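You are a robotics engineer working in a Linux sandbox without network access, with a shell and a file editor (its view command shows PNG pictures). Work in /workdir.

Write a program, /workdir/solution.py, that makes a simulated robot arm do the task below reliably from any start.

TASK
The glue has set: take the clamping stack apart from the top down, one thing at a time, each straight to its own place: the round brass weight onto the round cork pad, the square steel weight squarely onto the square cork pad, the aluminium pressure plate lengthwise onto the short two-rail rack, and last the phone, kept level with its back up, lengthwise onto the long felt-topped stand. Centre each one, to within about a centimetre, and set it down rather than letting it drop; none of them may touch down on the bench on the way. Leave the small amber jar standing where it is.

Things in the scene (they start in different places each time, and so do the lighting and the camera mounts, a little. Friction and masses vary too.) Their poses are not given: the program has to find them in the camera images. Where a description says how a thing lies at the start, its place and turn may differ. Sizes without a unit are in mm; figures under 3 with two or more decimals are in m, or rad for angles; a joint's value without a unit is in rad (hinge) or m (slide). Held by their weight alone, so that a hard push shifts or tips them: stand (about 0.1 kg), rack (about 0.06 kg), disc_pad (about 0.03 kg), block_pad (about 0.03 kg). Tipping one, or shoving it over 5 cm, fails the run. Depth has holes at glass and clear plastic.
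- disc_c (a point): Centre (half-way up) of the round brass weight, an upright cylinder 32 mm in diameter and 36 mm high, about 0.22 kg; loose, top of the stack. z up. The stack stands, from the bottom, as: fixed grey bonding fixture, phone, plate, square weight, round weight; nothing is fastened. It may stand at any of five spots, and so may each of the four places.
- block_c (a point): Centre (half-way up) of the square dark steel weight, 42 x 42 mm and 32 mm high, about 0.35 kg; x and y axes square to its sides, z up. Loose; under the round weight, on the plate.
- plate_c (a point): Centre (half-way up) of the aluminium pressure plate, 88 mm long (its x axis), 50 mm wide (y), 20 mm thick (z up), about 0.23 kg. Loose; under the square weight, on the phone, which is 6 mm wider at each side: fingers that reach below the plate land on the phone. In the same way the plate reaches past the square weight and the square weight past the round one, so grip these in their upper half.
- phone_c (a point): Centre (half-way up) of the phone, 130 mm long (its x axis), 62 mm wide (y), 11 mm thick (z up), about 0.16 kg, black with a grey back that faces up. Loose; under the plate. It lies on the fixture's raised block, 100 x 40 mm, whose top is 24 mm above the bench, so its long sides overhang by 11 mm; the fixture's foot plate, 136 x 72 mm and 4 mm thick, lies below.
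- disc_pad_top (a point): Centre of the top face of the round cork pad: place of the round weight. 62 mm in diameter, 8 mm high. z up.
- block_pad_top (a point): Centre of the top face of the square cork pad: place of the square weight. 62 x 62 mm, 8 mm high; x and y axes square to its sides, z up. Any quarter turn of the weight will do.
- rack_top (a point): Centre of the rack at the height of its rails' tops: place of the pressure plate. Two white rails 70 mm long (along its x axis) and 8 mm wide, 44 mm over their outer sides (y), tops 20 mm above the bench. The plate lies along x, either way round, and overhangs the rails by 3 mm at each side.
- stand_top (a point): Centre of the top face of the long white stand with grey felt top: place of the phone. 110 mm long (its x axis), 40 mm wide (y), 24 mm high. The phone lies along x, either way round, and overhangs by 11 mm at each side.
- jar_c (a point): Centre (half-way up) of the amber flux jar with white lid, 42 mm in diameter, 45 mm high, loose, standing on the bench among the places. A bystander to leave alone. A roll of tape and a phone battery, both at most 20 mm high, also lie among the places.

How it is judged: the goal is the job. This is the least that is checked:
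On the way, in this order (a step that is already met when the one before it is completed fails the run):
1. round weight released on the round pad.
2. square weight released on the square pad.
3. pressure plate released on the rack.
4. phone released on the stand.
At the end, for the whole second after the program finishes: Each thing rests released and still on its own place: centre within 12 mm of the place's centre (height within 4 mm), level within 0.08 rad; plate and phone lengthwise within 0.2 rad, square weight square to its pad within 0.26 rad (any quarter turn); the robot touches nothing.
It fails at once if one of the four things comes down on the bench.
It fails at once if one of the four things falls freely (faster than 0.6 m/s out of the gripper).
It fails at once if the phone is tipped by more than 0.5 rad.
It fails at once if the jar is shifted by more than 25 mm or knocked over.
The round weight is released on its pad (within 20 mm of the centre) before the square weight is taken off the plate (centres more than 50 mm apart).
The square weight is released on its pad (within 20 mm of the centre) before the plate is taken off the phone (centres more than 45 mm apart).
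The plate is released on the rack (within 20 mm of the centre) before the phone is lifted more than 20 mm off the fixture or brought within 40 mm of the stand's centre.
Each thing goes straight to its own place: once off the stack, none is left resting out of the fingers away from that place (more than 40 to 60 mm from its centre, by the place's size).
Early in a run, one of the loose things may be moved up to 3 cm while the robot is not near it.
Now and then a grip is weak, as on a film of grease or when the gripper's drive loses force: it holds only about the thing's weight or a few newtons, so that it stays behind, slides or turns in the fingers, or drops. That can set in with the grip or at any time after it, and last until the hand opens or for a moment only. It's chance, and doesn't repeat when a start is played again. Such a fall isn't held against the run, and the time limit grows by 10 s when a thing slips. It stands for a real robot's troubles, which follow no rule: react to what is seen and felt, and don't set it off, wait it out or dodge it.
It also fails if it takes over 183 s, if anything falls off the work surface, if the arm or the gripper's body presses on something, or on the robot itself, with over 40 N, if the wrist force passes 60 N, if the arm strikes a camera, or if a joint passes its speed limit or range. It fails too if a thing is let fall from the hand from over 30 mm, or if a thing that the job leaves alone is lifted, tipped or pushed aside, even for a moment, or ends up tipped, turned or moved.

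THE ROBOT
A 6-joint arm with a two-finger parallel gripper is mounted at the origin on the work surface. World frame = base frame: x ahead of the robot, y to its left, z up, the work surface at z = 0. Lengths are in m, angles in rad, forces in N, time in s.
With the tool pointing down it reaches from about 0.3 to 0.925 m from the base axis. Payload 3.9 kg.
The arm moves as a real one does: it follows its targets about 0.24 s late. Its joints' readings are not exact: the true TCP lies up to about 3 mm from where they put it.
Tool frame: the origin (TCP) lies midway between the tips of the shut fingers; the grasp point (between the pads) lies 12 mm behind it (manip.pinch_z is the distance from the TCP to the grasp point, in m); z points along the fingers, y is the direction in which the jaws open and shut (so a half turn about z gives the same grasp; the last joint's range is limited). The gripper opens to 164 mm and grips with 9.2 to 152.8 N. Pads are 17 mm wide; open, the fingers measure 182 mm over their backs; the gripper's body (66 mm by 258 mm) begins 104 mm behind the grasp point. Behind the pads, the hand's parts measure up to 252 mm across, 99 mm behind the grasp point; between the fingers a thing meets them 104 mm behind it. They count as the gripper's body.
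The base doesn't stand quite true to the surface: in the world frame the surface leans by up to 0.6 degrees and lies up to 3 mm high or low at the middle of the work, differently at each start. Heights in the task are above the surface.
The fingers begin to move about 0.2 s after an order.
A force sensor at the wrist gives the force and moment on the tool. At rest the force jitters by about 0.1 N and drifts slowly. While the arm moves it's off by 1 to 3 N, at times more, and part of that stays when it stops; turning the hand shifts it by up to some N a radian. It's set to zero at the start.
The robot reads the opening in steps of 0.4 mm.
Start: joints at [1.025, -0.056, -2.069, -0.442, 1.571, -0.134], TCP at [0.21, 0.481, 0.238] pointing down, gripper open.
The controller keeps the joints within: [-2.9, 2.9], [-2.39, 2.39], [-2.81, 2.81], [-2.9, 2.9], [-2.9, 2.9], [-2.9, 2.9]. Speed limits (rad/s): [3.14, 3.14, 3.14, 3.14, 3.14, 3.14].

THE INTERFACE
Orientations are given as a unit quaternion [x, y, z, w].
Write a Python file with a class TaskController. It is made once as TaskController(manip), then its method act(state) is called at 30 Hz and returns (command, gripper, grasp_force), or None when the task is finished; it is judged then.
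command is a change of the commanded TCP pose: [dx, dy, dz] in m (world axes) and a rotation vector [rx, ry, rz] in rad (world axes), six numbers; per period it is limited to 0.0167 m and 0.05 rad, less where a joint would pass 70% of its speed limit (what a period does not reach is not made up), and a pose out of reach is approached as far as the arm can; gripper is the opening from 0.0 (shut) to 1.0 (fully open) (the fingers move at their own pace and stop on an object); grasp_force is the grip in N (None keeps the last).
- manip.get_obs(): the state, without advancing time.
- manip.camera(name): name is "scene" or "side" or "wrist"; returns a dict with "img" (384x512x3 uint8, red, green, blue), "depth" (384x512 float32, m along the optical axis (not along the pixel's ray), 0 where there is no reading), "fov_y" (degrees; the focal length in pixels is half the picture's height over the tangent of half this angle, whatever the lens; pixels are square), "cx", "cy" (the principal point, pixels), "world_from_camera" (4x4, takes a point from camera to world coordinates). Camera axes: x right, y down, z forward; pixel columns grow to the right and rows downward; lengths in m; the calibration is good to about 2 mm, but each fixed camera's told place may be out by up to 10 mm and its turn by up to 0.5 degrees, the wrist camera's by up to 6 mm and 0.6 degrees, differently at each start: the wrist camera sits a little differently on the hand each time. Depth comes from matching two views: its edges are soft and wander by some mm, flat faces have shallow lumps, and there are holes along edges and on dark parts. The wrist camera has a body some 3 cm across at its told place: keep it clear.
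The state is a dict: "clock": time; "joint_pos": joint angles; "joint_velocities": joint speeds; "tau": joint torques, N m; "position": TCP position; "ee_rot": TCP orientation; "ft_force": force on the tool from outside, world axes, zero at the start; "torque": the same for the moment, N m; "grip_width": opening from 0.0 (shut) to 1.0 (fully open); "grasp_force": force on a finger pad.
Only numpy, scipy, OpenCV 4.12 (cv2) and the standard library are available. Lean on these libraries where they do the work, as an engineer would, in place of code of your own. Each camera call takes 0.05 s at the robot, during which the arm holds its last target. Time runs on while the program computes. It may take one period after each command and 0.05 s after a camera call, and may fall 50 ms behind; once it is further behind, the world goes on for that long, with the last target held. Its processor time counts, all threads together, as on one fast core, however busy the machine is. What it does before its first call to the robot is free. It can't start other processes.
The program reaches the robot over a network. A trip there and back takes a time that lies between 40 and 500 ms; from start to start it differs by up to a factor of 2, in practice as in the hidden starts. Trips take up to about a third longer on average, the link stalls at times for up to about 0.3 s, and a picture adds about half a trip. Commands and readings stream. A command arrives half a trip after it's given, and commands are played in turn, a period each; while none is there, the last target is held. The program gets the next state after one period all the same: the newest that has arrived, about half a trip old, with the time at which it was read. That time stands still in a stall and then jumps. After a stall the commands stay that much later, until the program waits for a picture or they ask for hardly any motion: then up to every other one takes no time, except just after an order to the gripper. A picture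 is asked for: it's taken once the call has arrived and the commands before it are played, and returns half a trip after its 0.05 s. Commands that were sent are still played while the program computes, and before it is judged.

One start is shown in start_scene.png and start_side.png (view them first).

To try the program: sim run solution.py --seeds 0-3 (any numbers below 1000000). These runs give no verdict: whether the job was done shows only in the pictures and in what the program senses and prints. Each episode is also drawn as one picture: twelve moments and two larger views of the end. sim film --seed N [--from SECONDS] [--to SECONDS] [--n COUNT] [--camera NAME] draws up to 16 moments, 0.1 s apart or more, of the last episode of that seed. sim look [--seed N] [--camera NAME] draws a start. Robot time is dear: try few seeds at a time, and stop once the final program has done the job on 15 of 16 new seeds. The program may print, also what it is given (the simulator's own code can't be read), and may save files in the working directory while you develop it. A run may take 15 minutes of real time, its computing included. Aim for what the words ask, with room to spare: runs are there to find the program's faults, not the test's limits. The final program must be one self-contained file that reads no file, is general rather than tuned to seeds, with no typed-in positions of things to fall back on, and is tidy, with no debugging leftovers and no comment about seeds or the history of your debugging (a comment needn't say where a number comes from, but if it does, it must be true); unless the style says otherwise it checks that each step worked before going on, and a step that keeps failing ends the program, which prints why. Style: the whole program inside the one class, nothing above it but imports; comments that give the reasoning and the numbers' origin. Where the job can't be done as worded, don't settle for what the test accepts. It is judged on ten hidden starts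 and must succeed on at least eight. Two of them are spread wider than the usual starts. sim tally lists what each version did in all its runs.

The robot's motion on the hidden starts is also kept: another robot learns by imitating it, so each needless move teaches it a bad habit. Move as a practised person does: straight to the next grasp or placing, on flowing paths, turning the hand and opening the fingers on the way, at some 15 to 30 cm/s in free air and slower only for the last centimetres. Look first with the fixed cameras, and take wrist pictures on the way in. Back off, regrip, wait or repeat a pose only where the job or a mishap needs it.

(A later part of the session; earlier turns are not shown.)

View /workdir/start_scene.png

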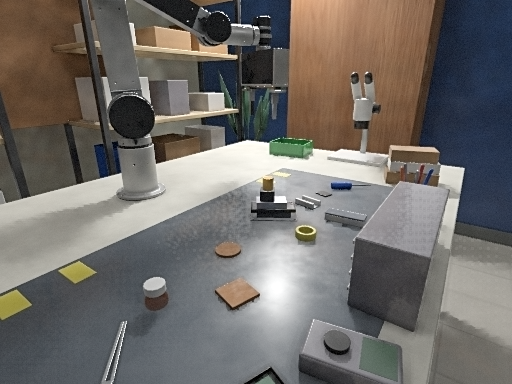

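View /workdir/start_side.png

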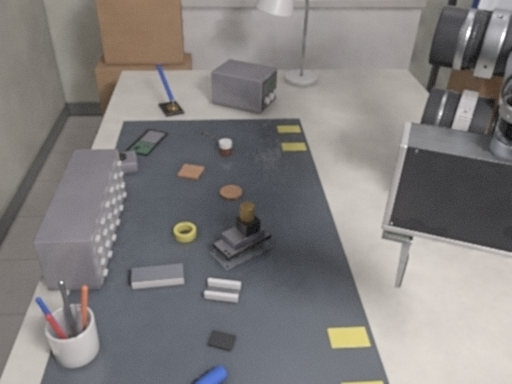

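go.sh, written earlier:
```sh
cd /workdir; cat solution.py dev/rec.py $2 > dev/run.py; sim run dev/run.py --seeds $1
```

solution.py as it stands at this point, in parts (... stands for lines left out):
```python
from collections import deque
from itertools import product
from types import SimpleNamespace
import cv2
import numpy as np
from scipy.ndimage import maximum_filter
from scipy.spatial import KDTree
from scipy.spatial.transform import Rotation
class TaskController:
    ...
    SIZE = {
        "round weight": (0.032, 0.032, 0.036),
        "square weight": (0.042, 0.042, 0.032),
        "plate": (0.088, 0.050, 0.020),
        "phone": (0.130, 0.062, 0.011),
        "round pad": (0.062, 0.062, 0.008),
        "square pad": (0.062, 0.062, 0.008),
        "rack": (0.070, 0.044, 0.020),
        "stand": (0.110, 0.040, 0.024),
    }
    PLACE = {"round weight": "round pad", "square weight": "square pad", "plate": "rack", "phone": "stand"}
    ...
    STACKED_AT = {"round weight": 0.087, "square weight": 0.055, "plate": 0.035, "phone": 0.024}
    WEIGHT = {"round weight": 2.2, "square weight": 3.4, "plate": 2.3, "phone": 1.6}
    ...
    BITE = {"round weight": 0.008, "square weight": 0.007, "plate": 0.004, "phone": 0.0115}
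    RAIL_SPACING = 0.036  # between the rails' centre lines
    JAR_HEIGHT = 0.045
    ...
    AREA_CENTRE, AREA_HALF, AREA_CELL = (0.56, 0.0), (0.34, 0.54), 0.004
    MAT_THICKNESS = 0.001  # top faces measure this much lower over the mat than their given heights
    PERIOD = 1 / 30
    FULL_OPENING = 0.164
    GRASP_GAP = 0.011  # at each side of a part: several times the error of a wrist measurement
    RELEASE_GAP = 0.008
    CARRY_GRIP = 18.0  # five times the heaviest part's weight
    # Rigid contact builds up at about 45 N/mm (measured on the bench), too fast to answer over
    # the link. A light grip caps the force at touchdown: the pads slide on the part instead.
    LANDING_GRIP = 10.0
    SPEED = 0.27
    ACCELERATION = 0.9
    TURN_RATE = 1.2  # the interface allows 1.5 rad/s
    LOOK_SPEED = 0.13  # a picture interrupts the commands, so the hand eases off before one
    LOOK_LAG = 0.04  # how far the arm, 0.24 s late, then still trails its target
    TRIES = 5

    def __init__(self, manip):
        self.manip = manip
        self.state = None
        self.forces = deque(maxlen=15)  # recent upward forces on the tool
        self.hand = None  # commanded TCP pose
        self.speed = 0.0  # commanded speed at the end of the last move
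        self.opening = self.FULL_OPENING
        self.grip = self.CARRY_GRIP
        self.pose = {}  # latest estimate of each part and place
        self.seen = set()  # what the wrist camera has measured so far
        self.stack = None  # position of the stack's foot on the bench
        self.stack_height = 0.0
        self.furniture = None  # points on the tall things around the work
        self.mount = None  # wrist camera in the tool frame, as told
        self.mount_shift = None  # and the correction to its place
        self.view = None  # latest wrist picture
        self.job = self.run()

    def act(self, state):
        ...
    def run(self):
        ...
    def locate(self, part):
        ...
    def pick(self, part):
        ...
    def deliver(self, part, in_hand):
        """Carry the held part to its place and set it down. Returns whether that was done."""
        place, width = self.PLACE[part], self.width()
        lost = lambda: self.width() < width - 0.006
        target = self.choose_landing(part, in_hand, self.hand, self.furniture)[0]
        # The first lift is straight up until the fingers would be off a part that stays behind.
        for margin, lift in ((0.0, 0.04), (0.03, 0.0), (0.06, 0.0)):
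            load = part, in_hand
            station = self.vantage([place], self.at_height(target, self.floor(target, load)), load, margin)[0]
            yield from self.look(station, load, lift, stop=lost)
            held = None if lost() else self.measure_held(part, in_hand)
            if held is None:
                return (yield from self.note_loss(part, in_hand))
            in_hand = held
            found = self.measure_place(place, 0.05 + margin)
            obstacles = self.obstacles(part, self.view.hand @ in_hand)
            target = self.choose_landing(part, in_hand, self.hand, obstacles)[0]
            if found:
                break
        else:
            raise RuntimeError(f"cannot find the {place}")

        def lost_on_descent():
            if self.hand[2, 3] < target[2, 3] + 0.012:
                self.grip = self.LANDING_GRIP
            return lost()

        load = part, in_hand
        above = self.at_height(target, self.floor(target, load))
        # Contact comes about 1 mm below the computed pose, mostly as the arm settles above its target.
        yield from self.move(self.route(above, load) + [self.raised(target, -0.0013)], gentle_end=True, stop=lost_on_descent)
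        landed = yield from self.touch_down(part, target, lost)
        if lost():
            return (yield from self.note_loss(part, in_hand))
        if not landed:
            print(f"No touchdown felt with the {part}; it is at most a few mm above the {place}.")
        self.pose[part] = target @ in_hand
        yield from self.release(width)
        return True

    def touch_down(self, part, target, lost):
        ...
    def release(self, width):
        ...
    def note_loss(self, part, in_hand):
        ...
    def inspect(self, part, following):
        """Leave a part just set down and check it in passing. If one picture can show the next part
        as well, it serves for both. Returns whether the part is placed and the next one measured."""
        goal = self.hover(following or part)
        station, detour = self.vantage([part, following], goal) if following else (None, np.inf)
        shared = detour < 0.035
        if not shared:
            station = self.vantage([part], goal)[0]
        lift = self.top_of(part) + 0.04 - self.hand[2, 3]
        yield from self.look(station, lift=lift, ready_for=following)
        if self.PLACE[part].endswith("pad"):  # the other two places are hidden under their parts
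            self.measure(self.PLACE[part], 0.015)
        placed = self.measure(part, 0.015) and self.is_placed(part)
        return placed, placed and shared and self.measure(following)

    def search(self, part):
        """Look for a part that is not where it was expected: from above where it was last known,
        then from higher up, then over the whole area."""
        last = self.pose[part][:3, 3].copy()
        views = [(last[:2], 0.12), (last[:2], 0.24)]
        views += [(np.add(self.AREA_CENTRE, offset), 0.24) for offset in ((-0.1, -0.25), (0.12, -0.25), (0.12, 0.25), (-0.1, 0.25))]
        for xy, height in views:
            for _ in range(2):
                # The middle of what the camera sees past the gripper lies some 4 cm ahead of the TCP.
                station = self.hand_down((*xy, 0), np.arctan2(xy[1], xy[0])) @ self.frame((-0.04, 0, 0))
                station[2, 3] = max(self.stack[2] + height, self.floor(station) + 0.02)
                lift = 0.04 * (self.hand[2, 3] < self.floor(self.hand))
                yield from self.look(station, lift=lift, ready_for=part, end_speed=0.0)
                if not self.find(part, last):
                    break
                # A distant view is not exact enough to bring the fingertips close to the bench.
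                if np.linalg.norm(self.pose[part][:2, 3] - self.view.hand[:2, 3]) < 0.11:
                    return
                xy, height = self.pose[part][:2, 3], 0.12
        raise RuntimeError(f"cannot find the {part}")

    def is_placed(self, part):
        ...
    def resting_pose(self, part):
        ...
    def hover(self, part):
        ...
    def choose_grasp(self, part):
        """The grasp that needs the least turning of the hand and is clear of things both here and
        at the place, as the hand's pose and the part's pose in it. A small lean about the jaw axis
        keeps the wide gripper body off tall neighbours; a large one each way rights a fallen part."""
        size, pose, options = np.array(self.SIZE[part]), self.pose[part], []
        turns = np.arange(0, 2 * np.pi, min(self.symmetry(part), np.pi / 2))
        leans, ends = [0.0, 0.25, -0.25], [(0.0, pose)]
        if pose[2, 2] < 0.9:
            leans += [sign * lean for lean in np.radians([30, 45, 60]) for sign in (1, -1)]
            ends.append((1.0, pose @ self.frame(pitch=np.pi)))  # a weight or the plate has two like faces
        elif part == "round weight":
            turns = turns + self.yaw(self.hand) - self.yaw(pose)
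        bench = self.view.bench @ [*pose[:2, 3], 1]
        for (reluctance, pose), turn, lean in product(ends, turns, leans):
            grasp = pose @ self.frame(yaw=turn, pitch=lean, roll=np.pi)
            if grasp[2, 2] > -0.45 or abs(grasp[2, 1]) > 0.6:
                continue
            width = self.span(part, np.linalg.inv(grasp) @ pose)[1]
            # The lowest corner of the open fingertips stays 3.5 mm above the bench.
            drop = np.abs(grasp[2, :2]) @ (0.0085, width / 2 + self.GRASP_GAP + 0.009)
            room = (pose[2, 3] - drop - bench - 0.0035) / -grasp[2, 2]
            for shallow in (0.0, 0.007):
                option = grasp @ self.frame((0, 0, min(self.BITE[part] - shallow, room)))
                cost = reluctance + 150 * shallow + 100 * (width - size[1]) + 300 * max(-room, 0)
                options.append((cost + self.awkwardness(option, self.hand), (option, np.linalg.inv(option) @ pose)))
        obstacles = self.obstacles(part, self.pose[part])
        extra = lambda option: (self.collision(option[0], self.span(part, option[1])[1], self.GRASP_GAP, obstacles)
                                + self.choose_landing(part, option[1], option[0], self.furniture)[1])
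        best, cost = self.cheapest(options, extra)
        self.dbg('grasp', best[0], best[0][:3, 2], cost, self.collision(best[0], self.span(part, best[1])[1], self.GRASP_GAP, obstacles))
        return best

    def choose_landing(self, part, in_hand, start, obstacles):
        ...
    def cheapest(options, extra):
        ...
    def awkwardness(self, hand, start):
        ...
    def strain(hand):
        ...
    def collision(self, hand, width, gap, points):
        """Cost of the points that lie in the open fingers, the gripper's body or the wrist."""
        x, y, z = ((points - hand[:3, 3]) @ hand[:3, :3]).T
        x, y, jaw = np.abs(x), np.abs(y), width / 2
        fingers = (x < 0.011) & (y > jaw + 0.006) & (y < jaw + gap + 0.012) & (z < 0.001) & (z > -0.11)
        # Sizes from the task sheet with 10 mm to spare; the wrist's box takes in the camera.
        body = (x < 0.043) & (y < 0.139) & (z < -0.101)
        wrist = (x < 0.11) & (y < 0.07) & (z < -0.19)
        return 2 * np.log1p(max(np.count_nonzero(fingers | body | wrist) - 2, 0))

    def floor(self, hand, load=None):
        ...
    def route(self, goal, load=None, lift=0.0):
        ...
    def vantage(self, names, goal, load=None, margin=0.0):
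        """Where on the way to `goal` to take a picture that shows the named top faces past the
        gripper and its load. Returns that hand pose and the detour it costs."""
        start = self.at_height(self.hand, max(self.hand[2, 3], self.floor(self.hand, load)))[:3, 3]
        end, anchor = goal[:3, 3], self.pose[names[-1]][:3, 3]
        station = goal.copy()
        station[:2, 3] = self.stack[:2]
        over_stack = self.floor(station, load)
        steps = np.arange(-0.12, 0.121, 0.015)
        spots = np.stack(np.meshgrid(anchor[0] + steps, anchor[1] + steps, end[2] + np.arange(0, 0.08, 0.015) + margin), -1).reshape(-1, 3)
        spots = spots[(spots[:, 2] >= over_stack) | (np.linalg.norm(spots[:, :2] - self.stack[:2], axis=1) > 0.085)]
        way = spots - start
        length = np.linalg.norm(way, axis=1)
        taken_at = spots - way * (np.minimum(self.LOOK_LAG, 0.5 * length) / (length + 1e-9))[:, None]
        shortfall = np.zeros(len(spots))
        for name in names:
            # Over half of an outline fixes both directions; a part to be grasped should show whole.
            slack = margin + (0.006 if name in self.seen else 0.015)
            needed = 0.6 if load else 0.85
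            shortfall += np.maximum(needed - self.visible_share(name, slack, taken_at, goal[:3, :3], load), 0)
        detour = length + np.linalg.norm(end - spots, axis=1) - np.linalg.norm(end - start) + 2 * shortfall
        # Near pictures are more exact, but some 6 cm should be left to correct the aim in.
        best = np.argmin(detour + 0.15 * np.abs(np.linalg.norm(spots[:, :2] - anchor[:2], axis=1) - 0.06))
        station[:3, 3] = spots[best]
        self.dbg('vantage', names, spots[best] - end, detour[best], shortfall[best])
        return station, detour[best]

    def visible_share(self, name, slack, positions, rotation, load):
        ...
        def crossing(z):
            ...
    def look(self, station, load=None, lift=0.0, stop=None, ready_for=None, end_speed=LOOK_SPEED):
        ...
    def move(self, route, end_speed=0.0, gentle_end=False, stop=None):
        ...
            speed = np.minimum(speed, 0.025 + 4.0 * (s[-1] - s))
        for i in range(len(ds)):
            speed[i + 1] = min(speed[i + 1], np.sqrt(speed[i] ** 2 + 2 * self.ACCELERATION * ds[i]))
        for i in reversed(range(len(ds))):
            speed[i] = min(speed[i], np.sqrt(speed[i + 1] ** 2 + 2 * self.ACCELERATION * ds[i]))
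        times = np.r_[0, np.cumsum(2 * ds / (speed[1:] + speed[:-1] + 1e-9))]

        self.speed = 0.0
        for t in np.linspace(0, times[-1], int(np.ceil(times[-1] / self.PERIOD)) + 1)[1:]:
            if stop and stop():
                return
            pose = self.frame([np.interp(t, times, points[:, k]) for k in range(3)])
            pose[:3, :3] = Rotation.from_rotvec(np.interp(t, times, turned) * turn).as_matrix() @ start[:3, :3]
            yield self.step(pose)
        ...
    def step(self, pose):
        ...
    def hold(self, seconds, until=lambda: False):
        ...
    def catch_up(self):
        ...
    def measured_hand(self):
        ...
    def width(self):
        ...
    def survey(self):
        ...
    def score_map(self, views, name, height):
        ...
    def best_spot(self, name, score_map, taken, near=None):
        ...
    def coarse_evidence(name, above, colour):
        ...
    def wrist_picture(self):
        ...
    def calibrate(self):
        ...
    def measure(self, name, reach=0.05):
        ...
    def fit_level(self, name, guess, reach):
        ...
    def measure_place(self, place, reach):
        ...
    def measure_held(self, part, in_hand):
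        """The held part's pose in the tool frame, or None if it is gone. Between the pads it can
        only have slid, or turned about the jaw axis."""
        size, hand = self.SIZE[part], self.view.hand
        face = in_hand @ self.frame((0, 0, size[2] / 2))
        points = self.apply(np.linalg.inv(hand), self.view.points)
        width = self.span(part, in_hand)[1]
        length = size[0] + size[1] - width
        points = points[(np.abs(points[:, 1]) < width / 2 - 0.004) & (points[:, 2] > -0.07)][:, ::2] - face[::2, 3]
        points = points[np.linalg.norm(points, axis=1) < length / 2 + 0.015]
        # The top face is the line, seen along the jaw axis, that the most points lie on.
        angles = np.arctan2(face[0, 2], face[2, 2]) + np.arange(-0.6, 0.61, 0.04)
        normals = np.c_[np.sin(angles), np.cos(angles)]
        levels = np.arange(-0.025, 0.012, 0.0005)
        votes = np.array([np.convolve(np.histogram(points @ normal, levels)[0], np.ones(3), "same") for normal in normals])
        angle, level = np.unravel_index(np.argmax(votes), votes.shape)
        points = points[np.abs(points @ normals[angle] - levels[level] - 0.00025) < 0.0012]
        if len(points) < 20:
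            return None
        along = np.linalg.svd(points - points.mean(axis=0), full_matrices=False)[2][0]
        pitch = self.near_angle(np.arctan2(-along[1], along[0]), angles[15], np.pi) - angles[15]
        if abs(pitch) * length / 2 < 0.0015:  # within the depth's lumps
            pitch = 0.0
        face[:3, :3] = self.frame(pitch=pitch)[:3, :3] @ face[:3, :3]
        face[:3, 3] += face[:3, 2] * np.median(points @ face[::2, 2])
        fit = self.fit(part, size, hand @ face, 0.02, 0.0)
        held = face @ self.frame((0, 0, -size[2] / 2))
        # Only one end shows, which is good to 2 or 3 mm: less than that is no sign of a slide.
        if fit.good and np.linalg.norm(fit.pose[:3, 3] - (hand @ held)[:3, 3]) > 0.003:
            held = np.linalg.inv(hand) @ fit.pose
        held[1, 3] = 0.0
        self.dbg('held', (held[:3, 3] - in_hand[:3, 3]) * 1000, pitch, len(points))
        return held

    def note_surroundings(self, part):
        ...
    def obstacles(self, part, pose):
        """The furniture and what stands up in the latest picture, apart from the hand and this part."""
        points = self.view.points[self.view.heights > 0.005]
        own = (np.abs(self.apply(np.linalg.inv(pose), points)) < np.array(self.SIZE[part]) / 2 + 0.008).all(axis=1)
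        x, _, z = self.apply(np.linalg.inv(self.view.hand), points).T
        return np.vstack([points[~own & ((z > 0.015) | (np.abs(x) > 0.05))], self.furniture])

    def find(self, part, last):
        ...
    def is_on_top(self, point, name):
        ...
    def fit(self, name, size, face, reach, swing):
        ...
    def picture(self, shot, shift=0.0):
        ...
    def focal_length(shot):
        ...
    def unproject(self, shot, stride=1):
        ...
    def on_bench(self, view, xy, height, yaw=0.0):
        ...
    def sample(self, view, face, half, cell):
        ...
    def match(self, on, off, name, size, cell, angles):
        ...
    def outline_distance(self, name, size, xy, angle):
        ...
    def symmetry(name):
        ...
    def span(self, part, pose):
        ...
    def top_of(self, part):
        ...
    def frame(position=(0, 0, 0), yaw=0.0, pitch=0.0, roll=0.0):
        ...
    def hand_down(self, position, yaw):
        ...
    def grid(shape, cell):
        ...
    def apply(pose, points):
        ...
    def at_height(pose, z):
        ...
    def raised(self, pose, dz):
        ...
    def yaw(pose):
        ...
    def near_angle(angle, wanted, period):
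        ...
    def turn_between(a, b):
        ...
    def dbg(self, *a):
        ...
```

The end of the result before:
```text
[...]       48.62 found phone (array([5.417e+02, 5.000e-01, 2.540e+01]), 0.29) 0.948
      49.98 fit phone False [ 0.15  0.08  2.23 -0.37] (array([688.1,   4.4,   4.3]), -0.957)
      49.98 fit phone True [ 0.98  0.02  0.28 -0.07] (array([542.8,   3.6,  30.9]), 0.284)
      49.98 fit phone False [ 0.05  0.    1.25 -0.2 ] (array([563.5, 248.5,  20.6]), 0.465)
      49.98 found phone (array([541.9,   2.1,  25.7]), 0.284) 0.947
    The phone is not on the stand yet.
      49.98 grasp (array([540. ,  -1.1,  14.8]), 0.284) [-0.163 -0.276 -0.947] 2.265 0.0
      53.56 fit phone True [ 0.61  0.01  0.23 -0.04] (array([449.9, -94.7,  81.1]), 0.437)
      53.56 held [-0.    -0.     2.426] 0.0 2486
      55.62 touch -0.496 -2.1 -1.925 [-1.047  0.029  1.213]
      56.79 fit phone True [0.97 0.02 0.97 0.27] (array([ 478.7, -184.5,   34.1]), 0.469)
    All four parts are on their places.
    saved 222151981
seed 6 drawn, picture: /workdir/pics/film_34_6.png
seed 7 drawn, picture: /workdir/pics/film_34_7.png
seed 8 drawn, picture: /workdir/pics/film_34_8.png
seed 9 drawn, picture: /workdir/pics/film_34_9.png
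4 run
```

```bash
cd /workdir; python3 - <<'E'
s=open('solution.py').read()
def rep(a,b):
    global s
    assert s.count(a)==1,(s.count(a),a)
    s=s.replace(a,b)
def between(a,b,new):
    global s
    i=s.index(a);j=s.index(b,i);s=s[:i]+new+s[j:]
between("        bench = self.view.bench @ [*pose[:2, 3], 1]\n        for (reluct","        obstacles = self.obstacles(part, self.pose[part])",'''        bench = self.view.bench @ [*pose[:2, 3], 1]
        for (reluctance, pose), turn, lean in product(ends, turns, leans):
            attitude = self.frame(yaw=turn, pitch=lean, roll=np.pi)
            grasp = pose @ attitude
            if grasp[2, 2] > -0.45 or abs(grasp[2, 1]) > 0.6:
                continue
            width = self.span(part, attitude.T)[1]
            grasps = [grasp]
            if 0.04 < abs(grasp[2, 1]) < 0.25:
                # Level jaws reach lower beside a slightly tilted part, and square it as they close.
                grasps.append(grasp @ self.frame(roll=np.arctan(-grasp[2, 1] / grasp[2, 2])))
            for grasp, shallow in product(grasps, (0.0, 0.007)):
                # The lowest corner of the open fingertips stays 3 mm above the bench.
                drop = np.abs(grasp[2, :2]) @ (0.0085, width / 2 + self.GRASP_GAP + 0.009)
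                bite = min(self.BITE[part] - shallow, (pose[2, 3] - drop - bench - 0.003) / -grasp[2, 2])
                option, in_hand = grasp @ self.frame((0, 0, bite)), self.frame((0, 0, -bite)) @ attitude.T
                cost = (reluctance + 150 * (self.BITE[part] - bite) + 100 * (width - size[1])
                        + 3000 * max(0.007 - size[2] / 2 - bite, 0))  # under 7 mm of pad is a poor hold
                options.append((cost + self.awkwardness(option, self.hand), (option, in_hand)))
''')
rep("        return 2 * np.log1p(max(np.count_nonzero(fingers | body | wrist) - 2, 0))",
"""        # A few points may be noise. The fingers' box has little margin, so points in it count more.
        return 6 * np.log1p(max(np.count_nonzero(fingers) - 3, 0)) + 2 * np.log1p(max(np.count_nonzero(body | wrist) - 2, 0))""")
rep("self.view.heights > 0.005]","self.view.heights > 0.0035]")
rep('''            held = None if lost() else self.measure_held(part, in_hand)
            if held is None:
                return (yield from self.note_loss(part, in_hand))
            in_hand = held
''','''            if lost():
                return (yield from self.note_loss(part, in_hand))
            in_hand = self.measure_held(part, in_hand)
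''')
rep('''        """The held part's pose in the tool frame, or None if it is gone. Between the pads it can
        only have slid, or turned about the jaw axis."""''','''        """The held part's pose in the tool frame; unchanged if its top face hardly shows. Between
        the pads it can only have slid, or turned about the jaw axis."""''')
rep('''        if len(points) < 20:
            return None''','''        if len(points) < 120:
            return in_hand''')
rep("((0.0, 0.04), (0.03","((0.0, self.SIZE[part][2] / 2 + self.BITE[part] + 0.025), (0.03")
rep("shared = detour < 0.035","shared = detour < 0.08")
rep("needed = 0.6 if load else 0.85","needed = 0.6 if load else 0.8")
rep("yield from self.look(station, lift=lift, ready_for=following)","yield from self.look(station, lift=lift, ready_for=following, end_speed=self.LOOK_SPEED if following else 0.0)")
rep('''        way = spots - start
''','''        spots = spots[np.hypot(spots[:, 0], spots[:, 1]) > min(self.NEAREST, np.hypot(*end[:2]) - 0.01)]
        way = spots - start
''')
rep('''                station[2, 3] = max(self.stack''','''                station[:2, 3] *= max(self.NEAREST / np.hypot(*station[:2, 3]), 1)
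                station[2, 3] = max(self.stack''')
rep("    SPEED = 0.27\n","    NEAREST = 0.36  # from the base axis, for poses that are free to choose: the arm reaches in to about 0.3\n    SPEED = 0.27\n")
rep('''        self.speed = 0.0
        for t in np.linspace''','''        if max(start[2, 2], route[-1][2, 2]) > -0.9:
            times /= 0.65  # a strongly leaning hand swings the joints much faster

        self.speed = 0.0
        for t in np.linspace''')
rep("1e-9))]\n\n        if max(start","1e-9))]\n        if max(start")
open('solution.py','w').write(s)
import sys;sys.path.insert(0,'.')
from solution import *
f=TaskController.frame
g=f(yaw=.4,pitch=.1,roll=np.pi+.15);print((g@f(roll=np.arctan(-g[2,1]/g[2,2])))[2])
E
sh dev/go.sh 6-7 dev/drop.py > dev/out.txt; grep -E "seed|peaks|DROP|found|grasp|The |No |Giving|All|touch|CATCH|Error|saved" dev/out.txt | cut -c1-150;  sh dev/go.sh 10-13 > dev/out2.txt; grep -E "seed|peaks|False|found|grasp|The |No |Giving|All|touch|CATCH|Error|saved|held" dev/out2.txt | cut -c1-150
```

```text
[-9.98334166e-02 -1.07587188e-17 -9.95004165e-01  0.00000000e+00]
seed 6: ran (66.62 s, 1.22 s of it while the program computed)
  peaks (forces smoothed over 0.04 s; joint_speed as a share of its limit): {'wrist_N': 14.38, 'joint_speed': 0.38}
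      4.08 grasp (array([ 707.8, -105.8,   97.9]), -0.131) [-0.011  0.004 -1.   ] 0.075 0.0
      DROP 6.6833 [ 0.678 -0.104  0.135]
    The round weight slipped out of the fingers.
      7.92 found round weight (array([572.3, -91.6,  20. ]), 0.0) 1.0
      8.69 found round weight (array([572.5, -90.6,  20. ]), 0.0) 1.0
    The round weight is not on the round pad yet.
      8.69 grasp (array([572.4, -90.6,  12. ]), -0.159) [-0.011  0.004 -1.   ] 0.052 0.0
      13.88 touch -1.046 -2.7 -1.434 [-0.923 -0.566  2.009]
      15.84 grasp (array([ 706.2, -108.1,   64.5]), -0.093) [-0.012  0.004 -1.   ] 0.74 0.0
      DROP 18.3417 [ 0.692 -0.091  0.104]
    The square weight slipped out of the fingers.
      19.85 found square weight (array([582.4,  73.9,  23. ]), 3.133) 0.003
    The square weight is not on the square pad yet.
      19.85 grasp (array([582.3,  70.4,  16.9]), -1.573) [-0.014 -0.497 -0.867] 8.672 0.0
      30.4 touch 0.105 -1.4 -4.502 [ 0.881 -1.899  3.428]
      35.12 grasp (array([ 705.8, -105.4,   41.2]), -0.152) [-0.011  0.003 -1.   ] 0.649 0.0
      DROP 38.3 [0.629 0.072 0.075]
      39.19 touch 35.288 6.799 0.464 [-0.613  1.178  1.634]
    The plate slipped out of the fingers.
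      39.96 found plate (array([584.9, 162.8,  12.1]), 0.597) 1.0
    The plate is not on the rack yet.
      39.96 grasp (array([584.9, 162.8,   8.1]), -0.973) [-0.013  0.001 -1.   ] 7.299 0.0
      DROP 43.5917 [0.579 0.172 0.055]
      44.67 touch 41.296 8.8 0.399 [ 1.362 -1.849 -0.586]
    The plate slipped out of the fingers.
      46.44 found plate (array([522.3, 282.3,  13.1]), 0.404) 1.0
    The plate is not on the rack yet.
      46.44 grasp (array([522.2, 282.3,   9.1]), 0.404) [-0.012  0.002 -1.   ] 0.395 0.0
      51.02 touch -0.487 -2.3 -2.705 [-0.612 -0.445  1.23 ]
      53.72 grasp (array([ 709.9, -108.2,   17.9]), -0.146) [-0.011  0.003 -1.   ] 0.27 0.0
      DROP 56.3833 [ 0.614 -0.124  0.077]
      57.12 touch 44.676 42.893 -0.403 [-1.342 -1.118  0.23 ]
    The phone slipped out of the fingers.
      57.72 found phone (array([ 481.9, -155.2,   13.2]), -0.066) 0.989
    The phone is not on the stand yet.
      57.72 grasp (array([ 481.9, -154.5,    8.2]), -1.638) [-0.001  0.146 -0.989] 11.444 0.0
      DROP 62.6417 [ 0.46  -0.222  0.03 ]
      62.71 touch 0.15 -1.3 -1.467 [-2.285  0.365  5.825]
    All four parts are on their places.
    saved 222320154
seed 7: ran (75.49 s, 0.77 s of it while the program computed)
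  peaks (forces smoothed over 0.04 s; joint_speed as a share of its limit): {'wrist_N': 20.5, 'joint_speed': 0.46}
      2.11 grasp (array([379.2, 274.2,  99.3]), 0.635) [ 0.003  0.001 -1.   ] 0.63 0.0
      DROP 5.1417 [0.467 0.142 0.125]
    The round weight slipped out of the fingers.
      6.9 found round weight (array([568.6, -21.4,  15. ]), 0.565) -0.005
    The round weight is not on the round pad yet.
      6.9 grasp (array([564.8, -15.5,  11. ]), -1.007) [-0.465  0.733 -0.496] 6.97 0.0
      16.88 touch -0.428 -1.9 -2.337 [-0.754 -0.164  1.024]
      22.02 grasp (array([378.5, 273.1,  64.9]), 1.219) [ 0.004 -0.    -1.   ] 1.752 0.0
      DROP 24.425 [0.387 0.248 0.102]
    The square weight slipped out of the fingers.
      26.05 found square weight (array([432.6,  85.4,  16.5]), -0.468) 1.0
    The square weight is not on the square pad yet.
      26.05 grasp (array([432.5,  85.4,   9.5]), -0.468) [-0.003  0.003 -1.   ] 2.217 0.0
      31.36 touch -0.042 -1.5 -3.098 [-1.425 -0.05   1.734]
      34.82 grasp (array([378. , 275.5,  42.7]), -0.302) [-0.001  0.006 -1.   ] 0.958 0.0
      DROP 38.2667 [0.595 0.094 0.073]
      38.93 touch 20.468 -0.853 0.468 [-2.085 -4.245  3.776]
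    The plate slipped out of the fingers.
      39.83 found plate (array([631.3,  49.2,  29.1]), 2.931) 0.003
    The plate is not on the rack yet.
      39.83 grasp (array([630.9,  47.2,  25.6]), 1.362) [-0.107 -0.485 -0.868] 11.681 0.0
      DROP 44.2 [0.631 0.047 0.026]
    The plate slipped out of the fingers.
      46.42 found plate (array([609.4,  60.1,  28.6]), 2.942) -0.011
    The plate is not on the rack yet.
      46.42 grasp (array([608.9,  58.2,  25.1]), 1.33) [-0.121 -0.493 -0.861] 11.665 0.0
      56.14 touch 1.073 -1.3 -2.848 [-0.744  0.259  3.207]
      61.67 grasp (array([377.9, 274.5,  19.7]), -0.323) [-0.     0.006 -1.   ] 1.709 0.0
      DROP 65.4167 [0.42  0.05  0.066]
      66.09 touch 20.821 -0.858 -0.175 [ 0.224 -0.958 -1.166]
    The phone slipped out of the fingers.
      67.05 found phone (array([434.5,  27.7,   5.9]), 0.398) 1.0
    The phone is not on the stand yet.
      67.05 grasp (array([434.5,  27.7,   3.1]), -1.173) [-0.003  0.004 -1.   ] 11.002 0.0
      DROP 71.425 [ 0.46  -0.02   0.038]
      71.72 touch 0.562 -1.3 -0.979 [-3.404 -0.73  10.297]
    All four parts are on their places.
    saved 222320240
seed 6 drawn, picture: /workdir/pics/film_36_6.png
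seed 7 drawn, picture: /workdir/pics/film_36_7.png
seed 10: ran (32.17 s, 0.49 s of it while the program computed)
  peaks (forces smoothed over 0.04 s; joint_speed as a share of its limit): {'wrist_N': 14.14, 'joint_speed': 0.29}
      3.33 grasp (array([478.9,  66.7,  97.4]), 0.121) [-0.009  0.007 -1.   ] 0.294 0.0
      6.07 held [ 0.    -0.     0.858] 0.0 313
      7.92 touch 0.217 -1.3 -1.897 [-1.728  0.395  2.306]
      9.66 grasp (array([480.2,  66.7,  64.7]), -0.239) [-0.007  0.007 -1.   ] 1.64 0.0
      13.18 held [0.    0.    1.305] 0.0 619
      15.12 touch 0.102 -1.4 -2.837 [-0.555  1.374  1.918]
      17.19 grasp (array([485.6,  65.4,  42.3]), -0.257) [-0.007  0.007 -1.   ] 0.948 0.0
      20.32 held [0.    0.    2.169] 0.0 1375
      22.48 touch -0.587 -2.6 -2.06 [-0.774 -0.613  1.726]
      24.6 grasp (array([490.8,  66. ,  18.4]), -0.285) [-0.005  0.006 -1.   ] 1.107 0.0
      27.66 held [ 0.    -0.     1.171] 0.0 2350
      29.17 touch 0.305 -1.3 -0.636 [-2.882 -0.889  4.531]
    All four parts are on their places.
    saved 222419771
seed 11: ran (30.65 s, 0.67 s of it while the program computed)
  peaks (forces smoothed over 0.04 s; joint_speed as a share of its limit): {'wrist_N': 21.0, 'joint_speed': 0.25}
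      4.22 grasp (array([ 469.7, -142.5,   97. ]), -0.314) [-0.002 -0.013 -1.   ] 0.294 0.0
      6.97 held [0.    0.    3.128] 0.0 355
      8.46 touch 4.001 -1.3 -1.891 [-6.667  0.512 18.817]
      10.06 grasp (array([ 472.1, -145.6,   63.1]), -0.357) [-0.002 -0.012 -1.   ] 0.728 0.0
      13.18 held [ 0.    -0.     2.267] 0.0 660
      14.84 touch 0.118 -1.3 -2.839 [-3.554 -0.219  5.707]
      16.65 grasp (array([ 478.2, -143. ,   41.5]), -0.362) [-0.001 -0.013 -1.   ] 0.622 0.0
      19.58 held [-0.    -0.     3.749] 0.0 1378
      21.51 touch -0.578 -2.4 -0.605 [-1.11   0.417  3.758]
      23.73 grasp (array([ 471.7, -147.1,   16.4]), -0.341) [-0.002 -0.012 -1.   ] 0.461 0.0
      26.23 held [-0.    -0.     1.439] 0.0 2403
      27.82 touch 0.528 -1.3 -1.197 [-1.212  0.085  6.209]
    All four parts are on their places.
    saved 222419831
seed 12: ran (36.21 s, 0.49 s of it while the program computed)
  peaks (forces smoothed over 0.04 s; joint_speed as a share of its limit): {'wrist_N': 19.07, 'joint_speed': 0.4}
      2.92 grasp (array([452.9, 179.1,  99.2]), 0.376) [ 0.003 -0.003 -1.   ] 0.739 0.0
      6.67 held [ 0.    -0.     3.231] 0.0 363
      9.21 touch -1.42 -3.4 -1.132 [-1.481  1.619  3.568]
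      12.46 grasp (array([455.9, 169.3,  66.3]), -0.327) [ 0.006 -0.002 -1.   ] 0.791 0.0
      15.59 held [ 0.   -0.    3.63] 0.0 634
      18.16 touch -1.379 -3.6 -2.575 [-2.405  0.811  2.937]
      20.81 grasp (array([451.8, 176. ,  42.8]), -0.453) [ 0.007 -0.002 -1.   ] 1.155 0.0
      23.7 held [ 0.    -0.     3.053] 0.0 1370
      26.52 touch -2.649 -4.1 -1.638 [-1.889  0.623  5.799]
      28.22 grasp (array([451.7, 177.2,  19.7]), -0.467) [ 0.007 -0.002 -1.   ] 1.156 0.0
      31.05 held [-0.     0.     2.824] 0.0 2587
      33.19 touch -0.75 -2.6 -1.287 [-2.092  0.303  4.323]
    All four parts are on their places.
    saved 222419893
seed 13: ran (37.98 s, 0.42 s of it while the program computed)
  peaks (forces smoothed over 0.04 s; joint_speed as a share of its limit): {'wrist_N': 17.35, 'joint_speed': 0.26}
      4.58 grasp (array([ 676. , -164.2,   96.4]), -0.259) [-0.003 -0.005 -1.   ] 0.207 0.0
      7.76 held [-0.     0.     9.087] 0.0 349
      7.76 fit square pad False [0.16 0.03 2.07 0.1 ] (array([477. , -18.9,   8.1]), -0.837)
      10.02 touch -1.041 -2.8 -1.708 [-0.417  0.669  2.77 ]
      12.11 grasp (array([ 675.8, -161.3,   63.3]), -0.287) [-0.004 -0.005 -1.   ] 0.779 0.0
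      15.96 held [-0.    -0.     3.195] 0.0 699
      17.87 touch -0.014 -1.7 -2.694 [-1.295 -0.583  3.029]
      21.09 grasp (array([ 682.7, -162.5,   39.9]), -0.304) [-0.003 -0.005 -1.   ] 0.794 0.0
      25.0 held [-0.   -0.    2.88] 0.0 1427
      26.98 touch -0.349 -1.8 -2.637 [-0.356  0.54   0.685]
      29.88 grasp (array([ 687.9, -164.3,   16.6]), -0.258) [-0.003 -0.005 -1.   ] 0.388 0.0
      33.14 held [-0.     0.     2.376] 0.0 2513
      34.99 touch 0.633 -1.3 -0.528 [-1.961  3.851 10.973]
    All four parts are on their places.
    saved 222419880
seed 10 drawn, picture: /workdir/pics/film_40_10.png
seed 11 drawn, picture: /workdir/pics/film_40_11.png
seed 12 drawn, picture: /workdir/pics/film_40_12.png
seed 13 drawn, picture: /workdir/pics/film_40_13.png
```

```bash
cd /workdir; python3 dev/plot.py 222419831; cp dev/o.png dev/o1.png; python3 dev/plot.py 222419893; grep -E "calib|vantage" dev/out2.txt | cut -c1-140
```

View /workdir/dev/o1.png

View /workdir/dev/o.png

```text
slow acts [(0.0, 0.89), (4.2, 0.14), (7.0, 0.1), (10.1, 0.15), (13.2, 0.08), (16.6, 0.26), (19.6, 0.1), (22.7, 0.07), (23.7, 0.12), (26.2, 0.1), (29.0, 0.1)]
slow acts [(0.0, 0.82), (2.9, 0.09), (6.7, 0.11), (10.8, 0.03), (12.5, 0.19), (15.6, 0.08), (19.4, 0.1), (20.8, 0.22), (23.7, 0.11), (28.2, 0.19), (31.1, 0.08), (34.5, 0.09)]
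      0.0 calib [ 2.452  3.387 -2.826] -2.826 -1.168
      0.0 vantage ['round weight'] [-0.03   0.045  0.015] 0.0 0.0
      5.08 vantage ['round pad'] [-0.015  0.06   0.015] 0.001 0.0
      8.36 vantage ['round weight', 'square weight'] [-0.03  -0.015  0.   ] 0.033 0.0
      11.38 vantage ['square pad'] [0.015 0.06  0.   ] 0.0 0.0
      15.55 vantage ['square weight', 'plate'] [-0.045 -0.12   0.06 ] 0.027 0.0
      19.28 vantage ['rack'] [-0.015 -0.09   0.03 ] 0.044 0.0
      22.9 vantage ['plate', 'phone'] [-0.12   0.09   0.075] 0.767 0.35
      22.9 vantage ['plate'] [-0.16   0.144  0.03 ] 0.056 0.0
      23.55 vantage ['phone'] [-0.03  0.03  0.  ] 0.001 0.0
      26.44 vantage ['stand'] [-0.015 -0.015  0.   ] 0.001 0.0
      29.61 vantage ['phone'] [-0.06  0.    0.03] 0.132 0.0
      0.0 calib [ 3.148 -3.025 -1.481] -1.481 0.274
      0.0 vantage ['round weight'] [-0.015  0.06   0.   ] 0.001 0.0
      5.97 vantage ['round pad'] [-0.045 -0.045  0.015] 0.0 0.0
      8.86 vantage ['round weight', 'square weight'] [0.    0.015 0.015] 0.016 0.0
      11.65 vantage ['square pad'] [ 0.   -0.06  0.  ] 0.0 0.0
      15.25 vantage ['square weight', 'plate'] [-0.015  0.12   0.06 ] 0.031 0.0
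      18.68 vantage ['rack'] [-0.06 -0.    0.  ] 0.0 0.0
      21.9 vantage ['plate', 'phone'] [-0.015 -0.075  0.075] 0.452 0.15
      21.9 vantage ['plate'] [ 0.103 -0.003  0.   ] 0.0 0.0
      22.73 vantage ['phone'] [-0.06   0.015  0.03 ] 0.132 0.0
      25.46 vantage ['stand'] [-0.03  -0.06   0.015] 0.014 0.0
      28.22 vantage ['phone'] [-0.045  0.03   0.03 ] 0.122 0.0
      0.0 calib [-2.856 -0.105  5.867] 5.867 3.454
      0.0 vantage ['round weight'] [-0.045  0.045  0.015] 0.0 0.0
      4.8 vantage ['round pad'] [-0.015  0.075  0.   ] 0.007 0.0
      9.64 vantage ['round weight', 'square weight'] [-0.03 -0.06  0.  ] 1.603 0.8
      9.64 vantage ['round weight'] [-0.085 -0.356  0.   ] 0.013 0.0
      10.84 vantage ['square weight'] [-0.015 -0.045  0.   ] 0.0 0.0
      14.32 vantage ['square pad'] [-0.03   0.045  0.   ] 0.0 0.0
      18.62 vantage ['square weight', 'plate'] [ 0.09  -0.105  0.   ] 1.602 0.8
      18.62 vantage ['square weight'] [ 0.134 -0.199  0.   ] 0.005 0.0
      19.35 vantage ['plate'] [-0.045  0.     0.03 ] 0.083 0.0
      22.67 vantage ['rack'] [0.   0.06 0.  ] 0.0 0.0
      26.95 vantage ['plate', 'phone'] [-0.06  0.    0.03] 0.075 0.0
      30.07 vantage ['stand'] [-0.03  0.    0.  ] 0.0 0.0
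      33.66 vantage ['phone'] [-0.06   0.03   0.015] 0.134 0.0
      0.0 calib [-1.659 -3.713  4.282] 4.282 3.184
      0.0 vantage ['round weight'] [-0.03   0.045  0.   ] 0.0 0.0
      6.37 vantage ['round pad'] [-0.015  0.     0.015] 0.031 0.0
      10.48 vantage ['round weight', 'square weight'] [-0.12   0.12   0.075] 1.291 0.6
      10.48 vantage ['round weight'] [-0.149  0.127  0.   ] 0.023 0.0
      11.15 vantage ['square weight'] [-0.045  0.045  0.   ] 0.0 0.0
      13.98 vantage ['square pad'] [ 0.015 -0.075  0.   ] 0.0 0.0
      18.33 vantage ['square weight', 'plate'] [-0.015  0.06   0.   ] 1.6 0.8
      18.33 vantage ['square weight'] [-0.146  0.445  0.   ] 0.01 0.0
      19.13 vantage ['plate'] [-0.015  0.06   0.   ] 0.0 0.0
      23.24 vantage ['rack'] [ 0.015 -0.06   0.   ] 0.0 0.0
      27.41 vantage ['plate', 'phone'] [-0.045  0.12   0.075] 1.336 0.65
      27.41 vantage ['plate'] [-0.074  0.3    0.03 ] 0.014 0.0
      28.48 vantage ['phone'] [-0.015  0.06   0.   ] 0.0 0.0
      31.71 vantage ['stand'] [0.03 0.09 0.03] 0.043 0.0
      35.42 vantage ['phone'] [-0.06   0.03   0.015] 0.132 0.0
```

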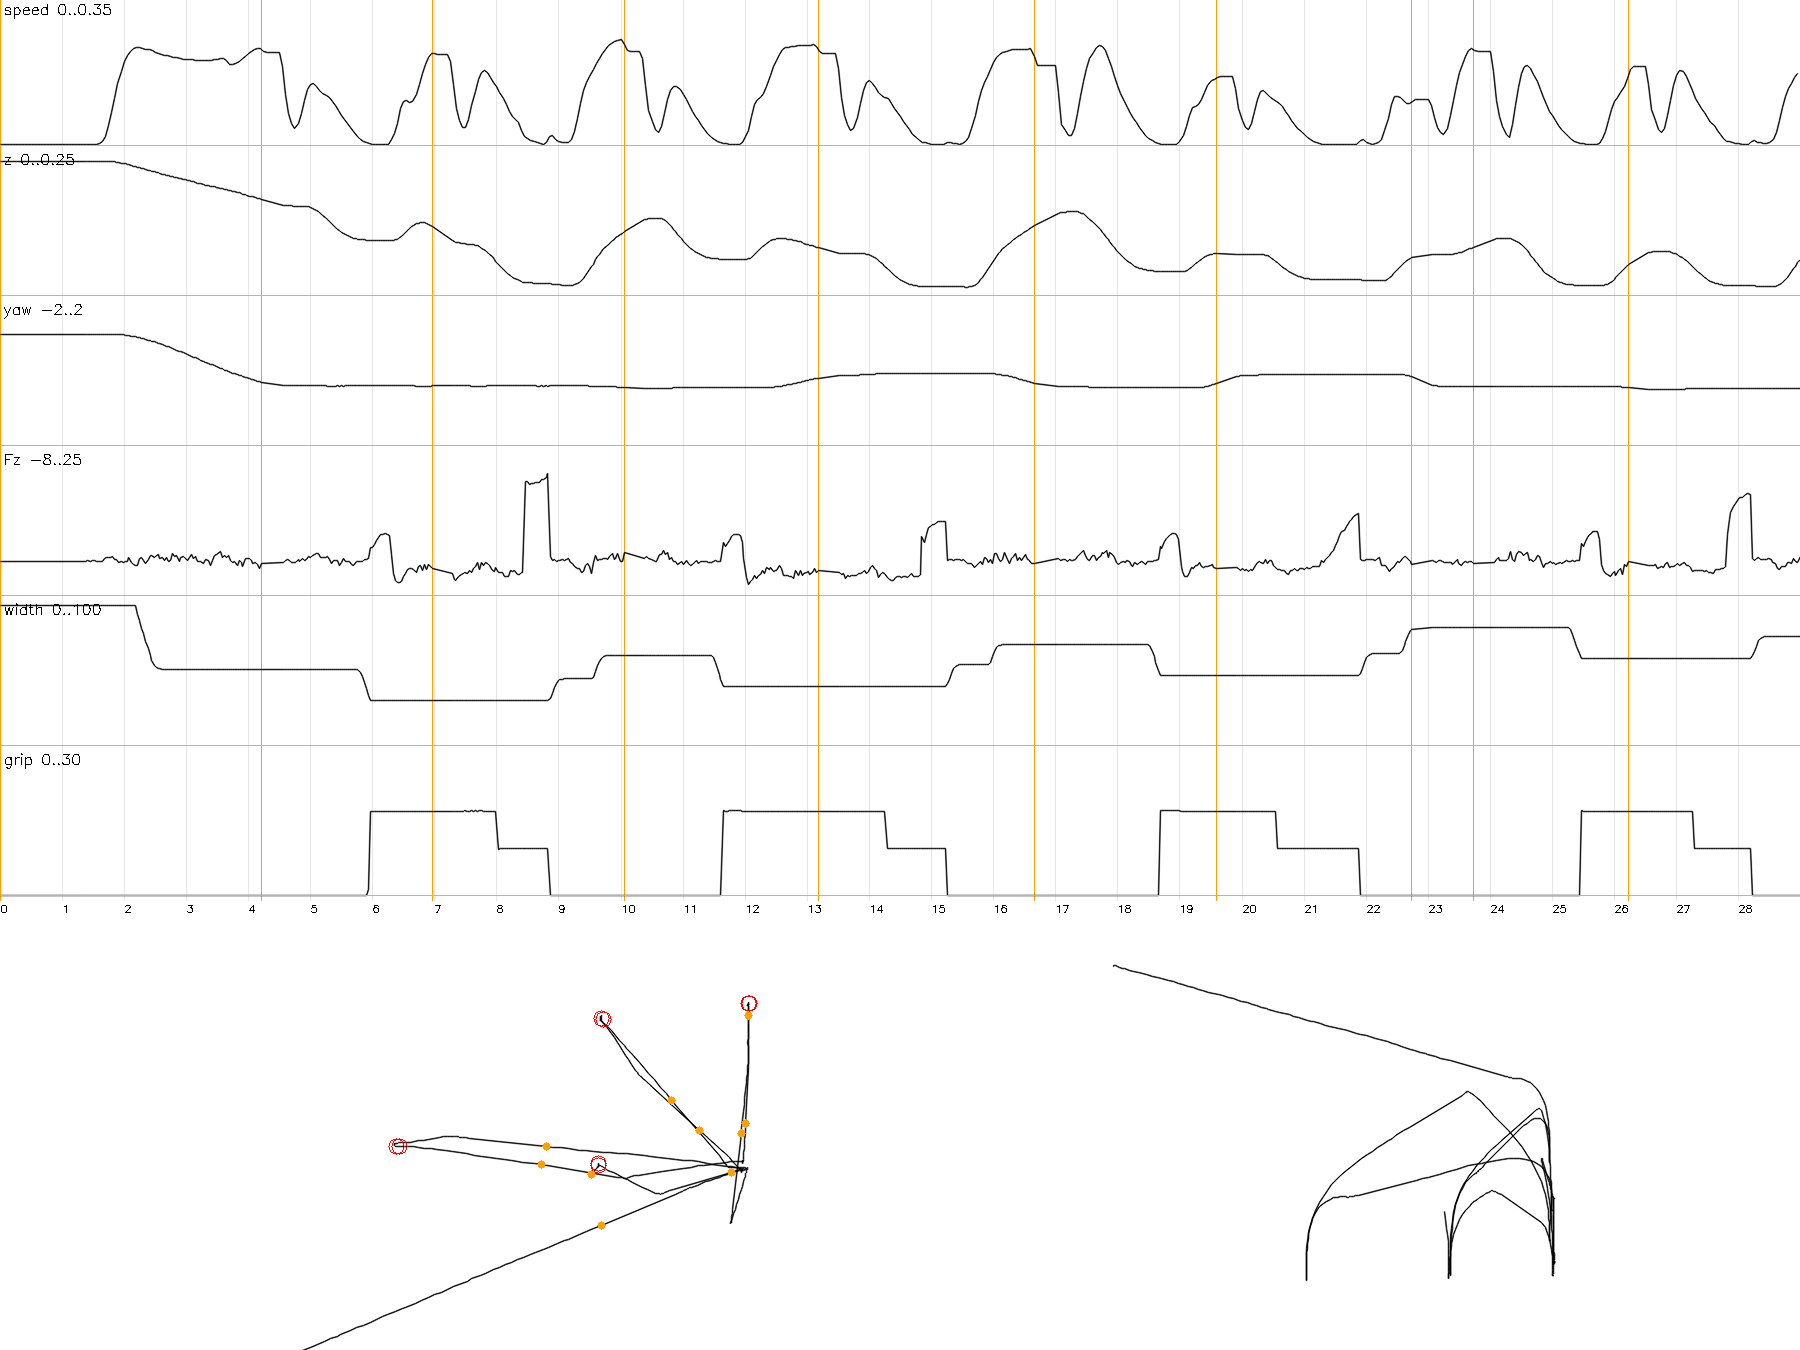

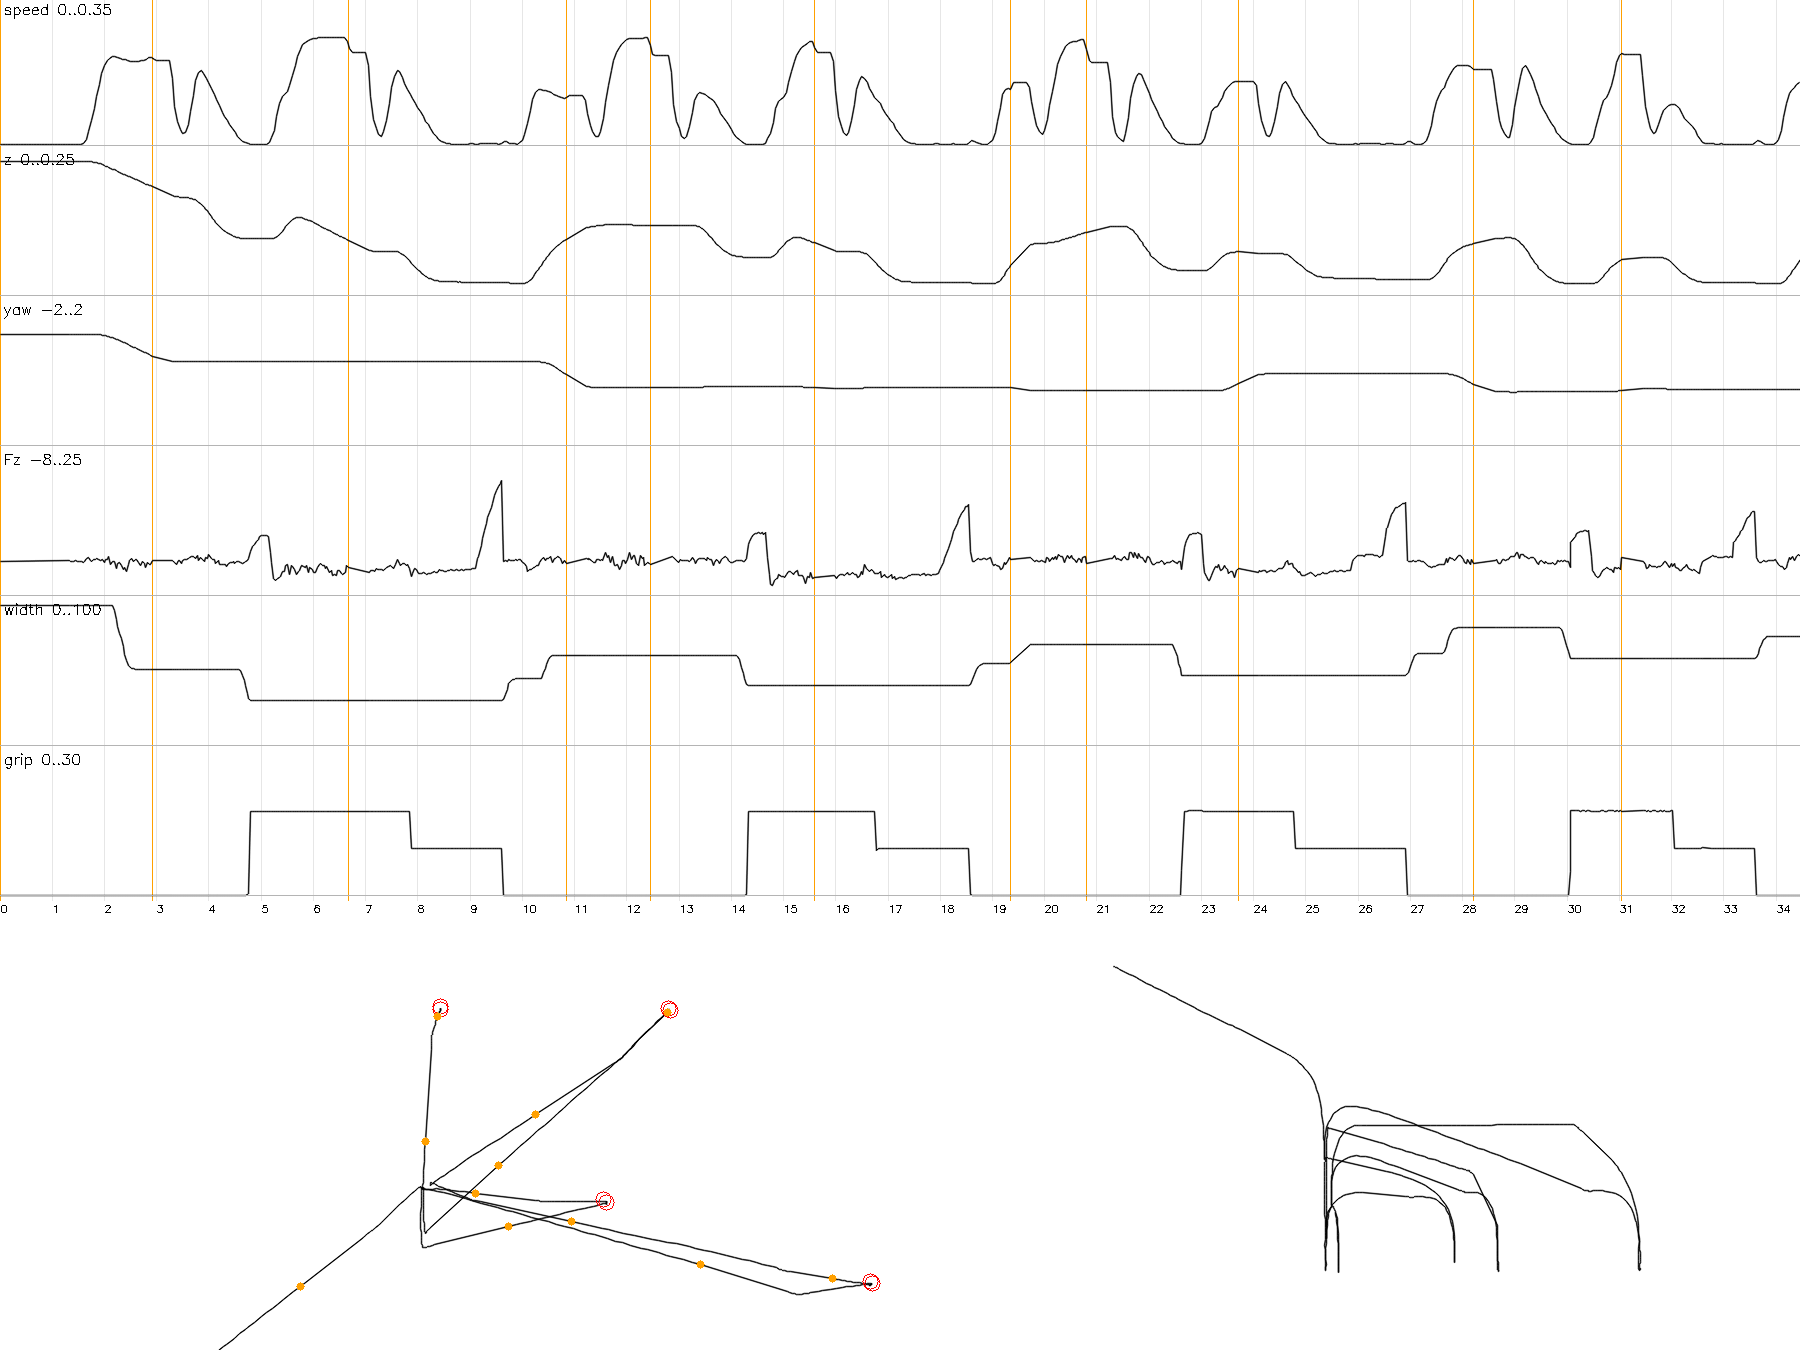

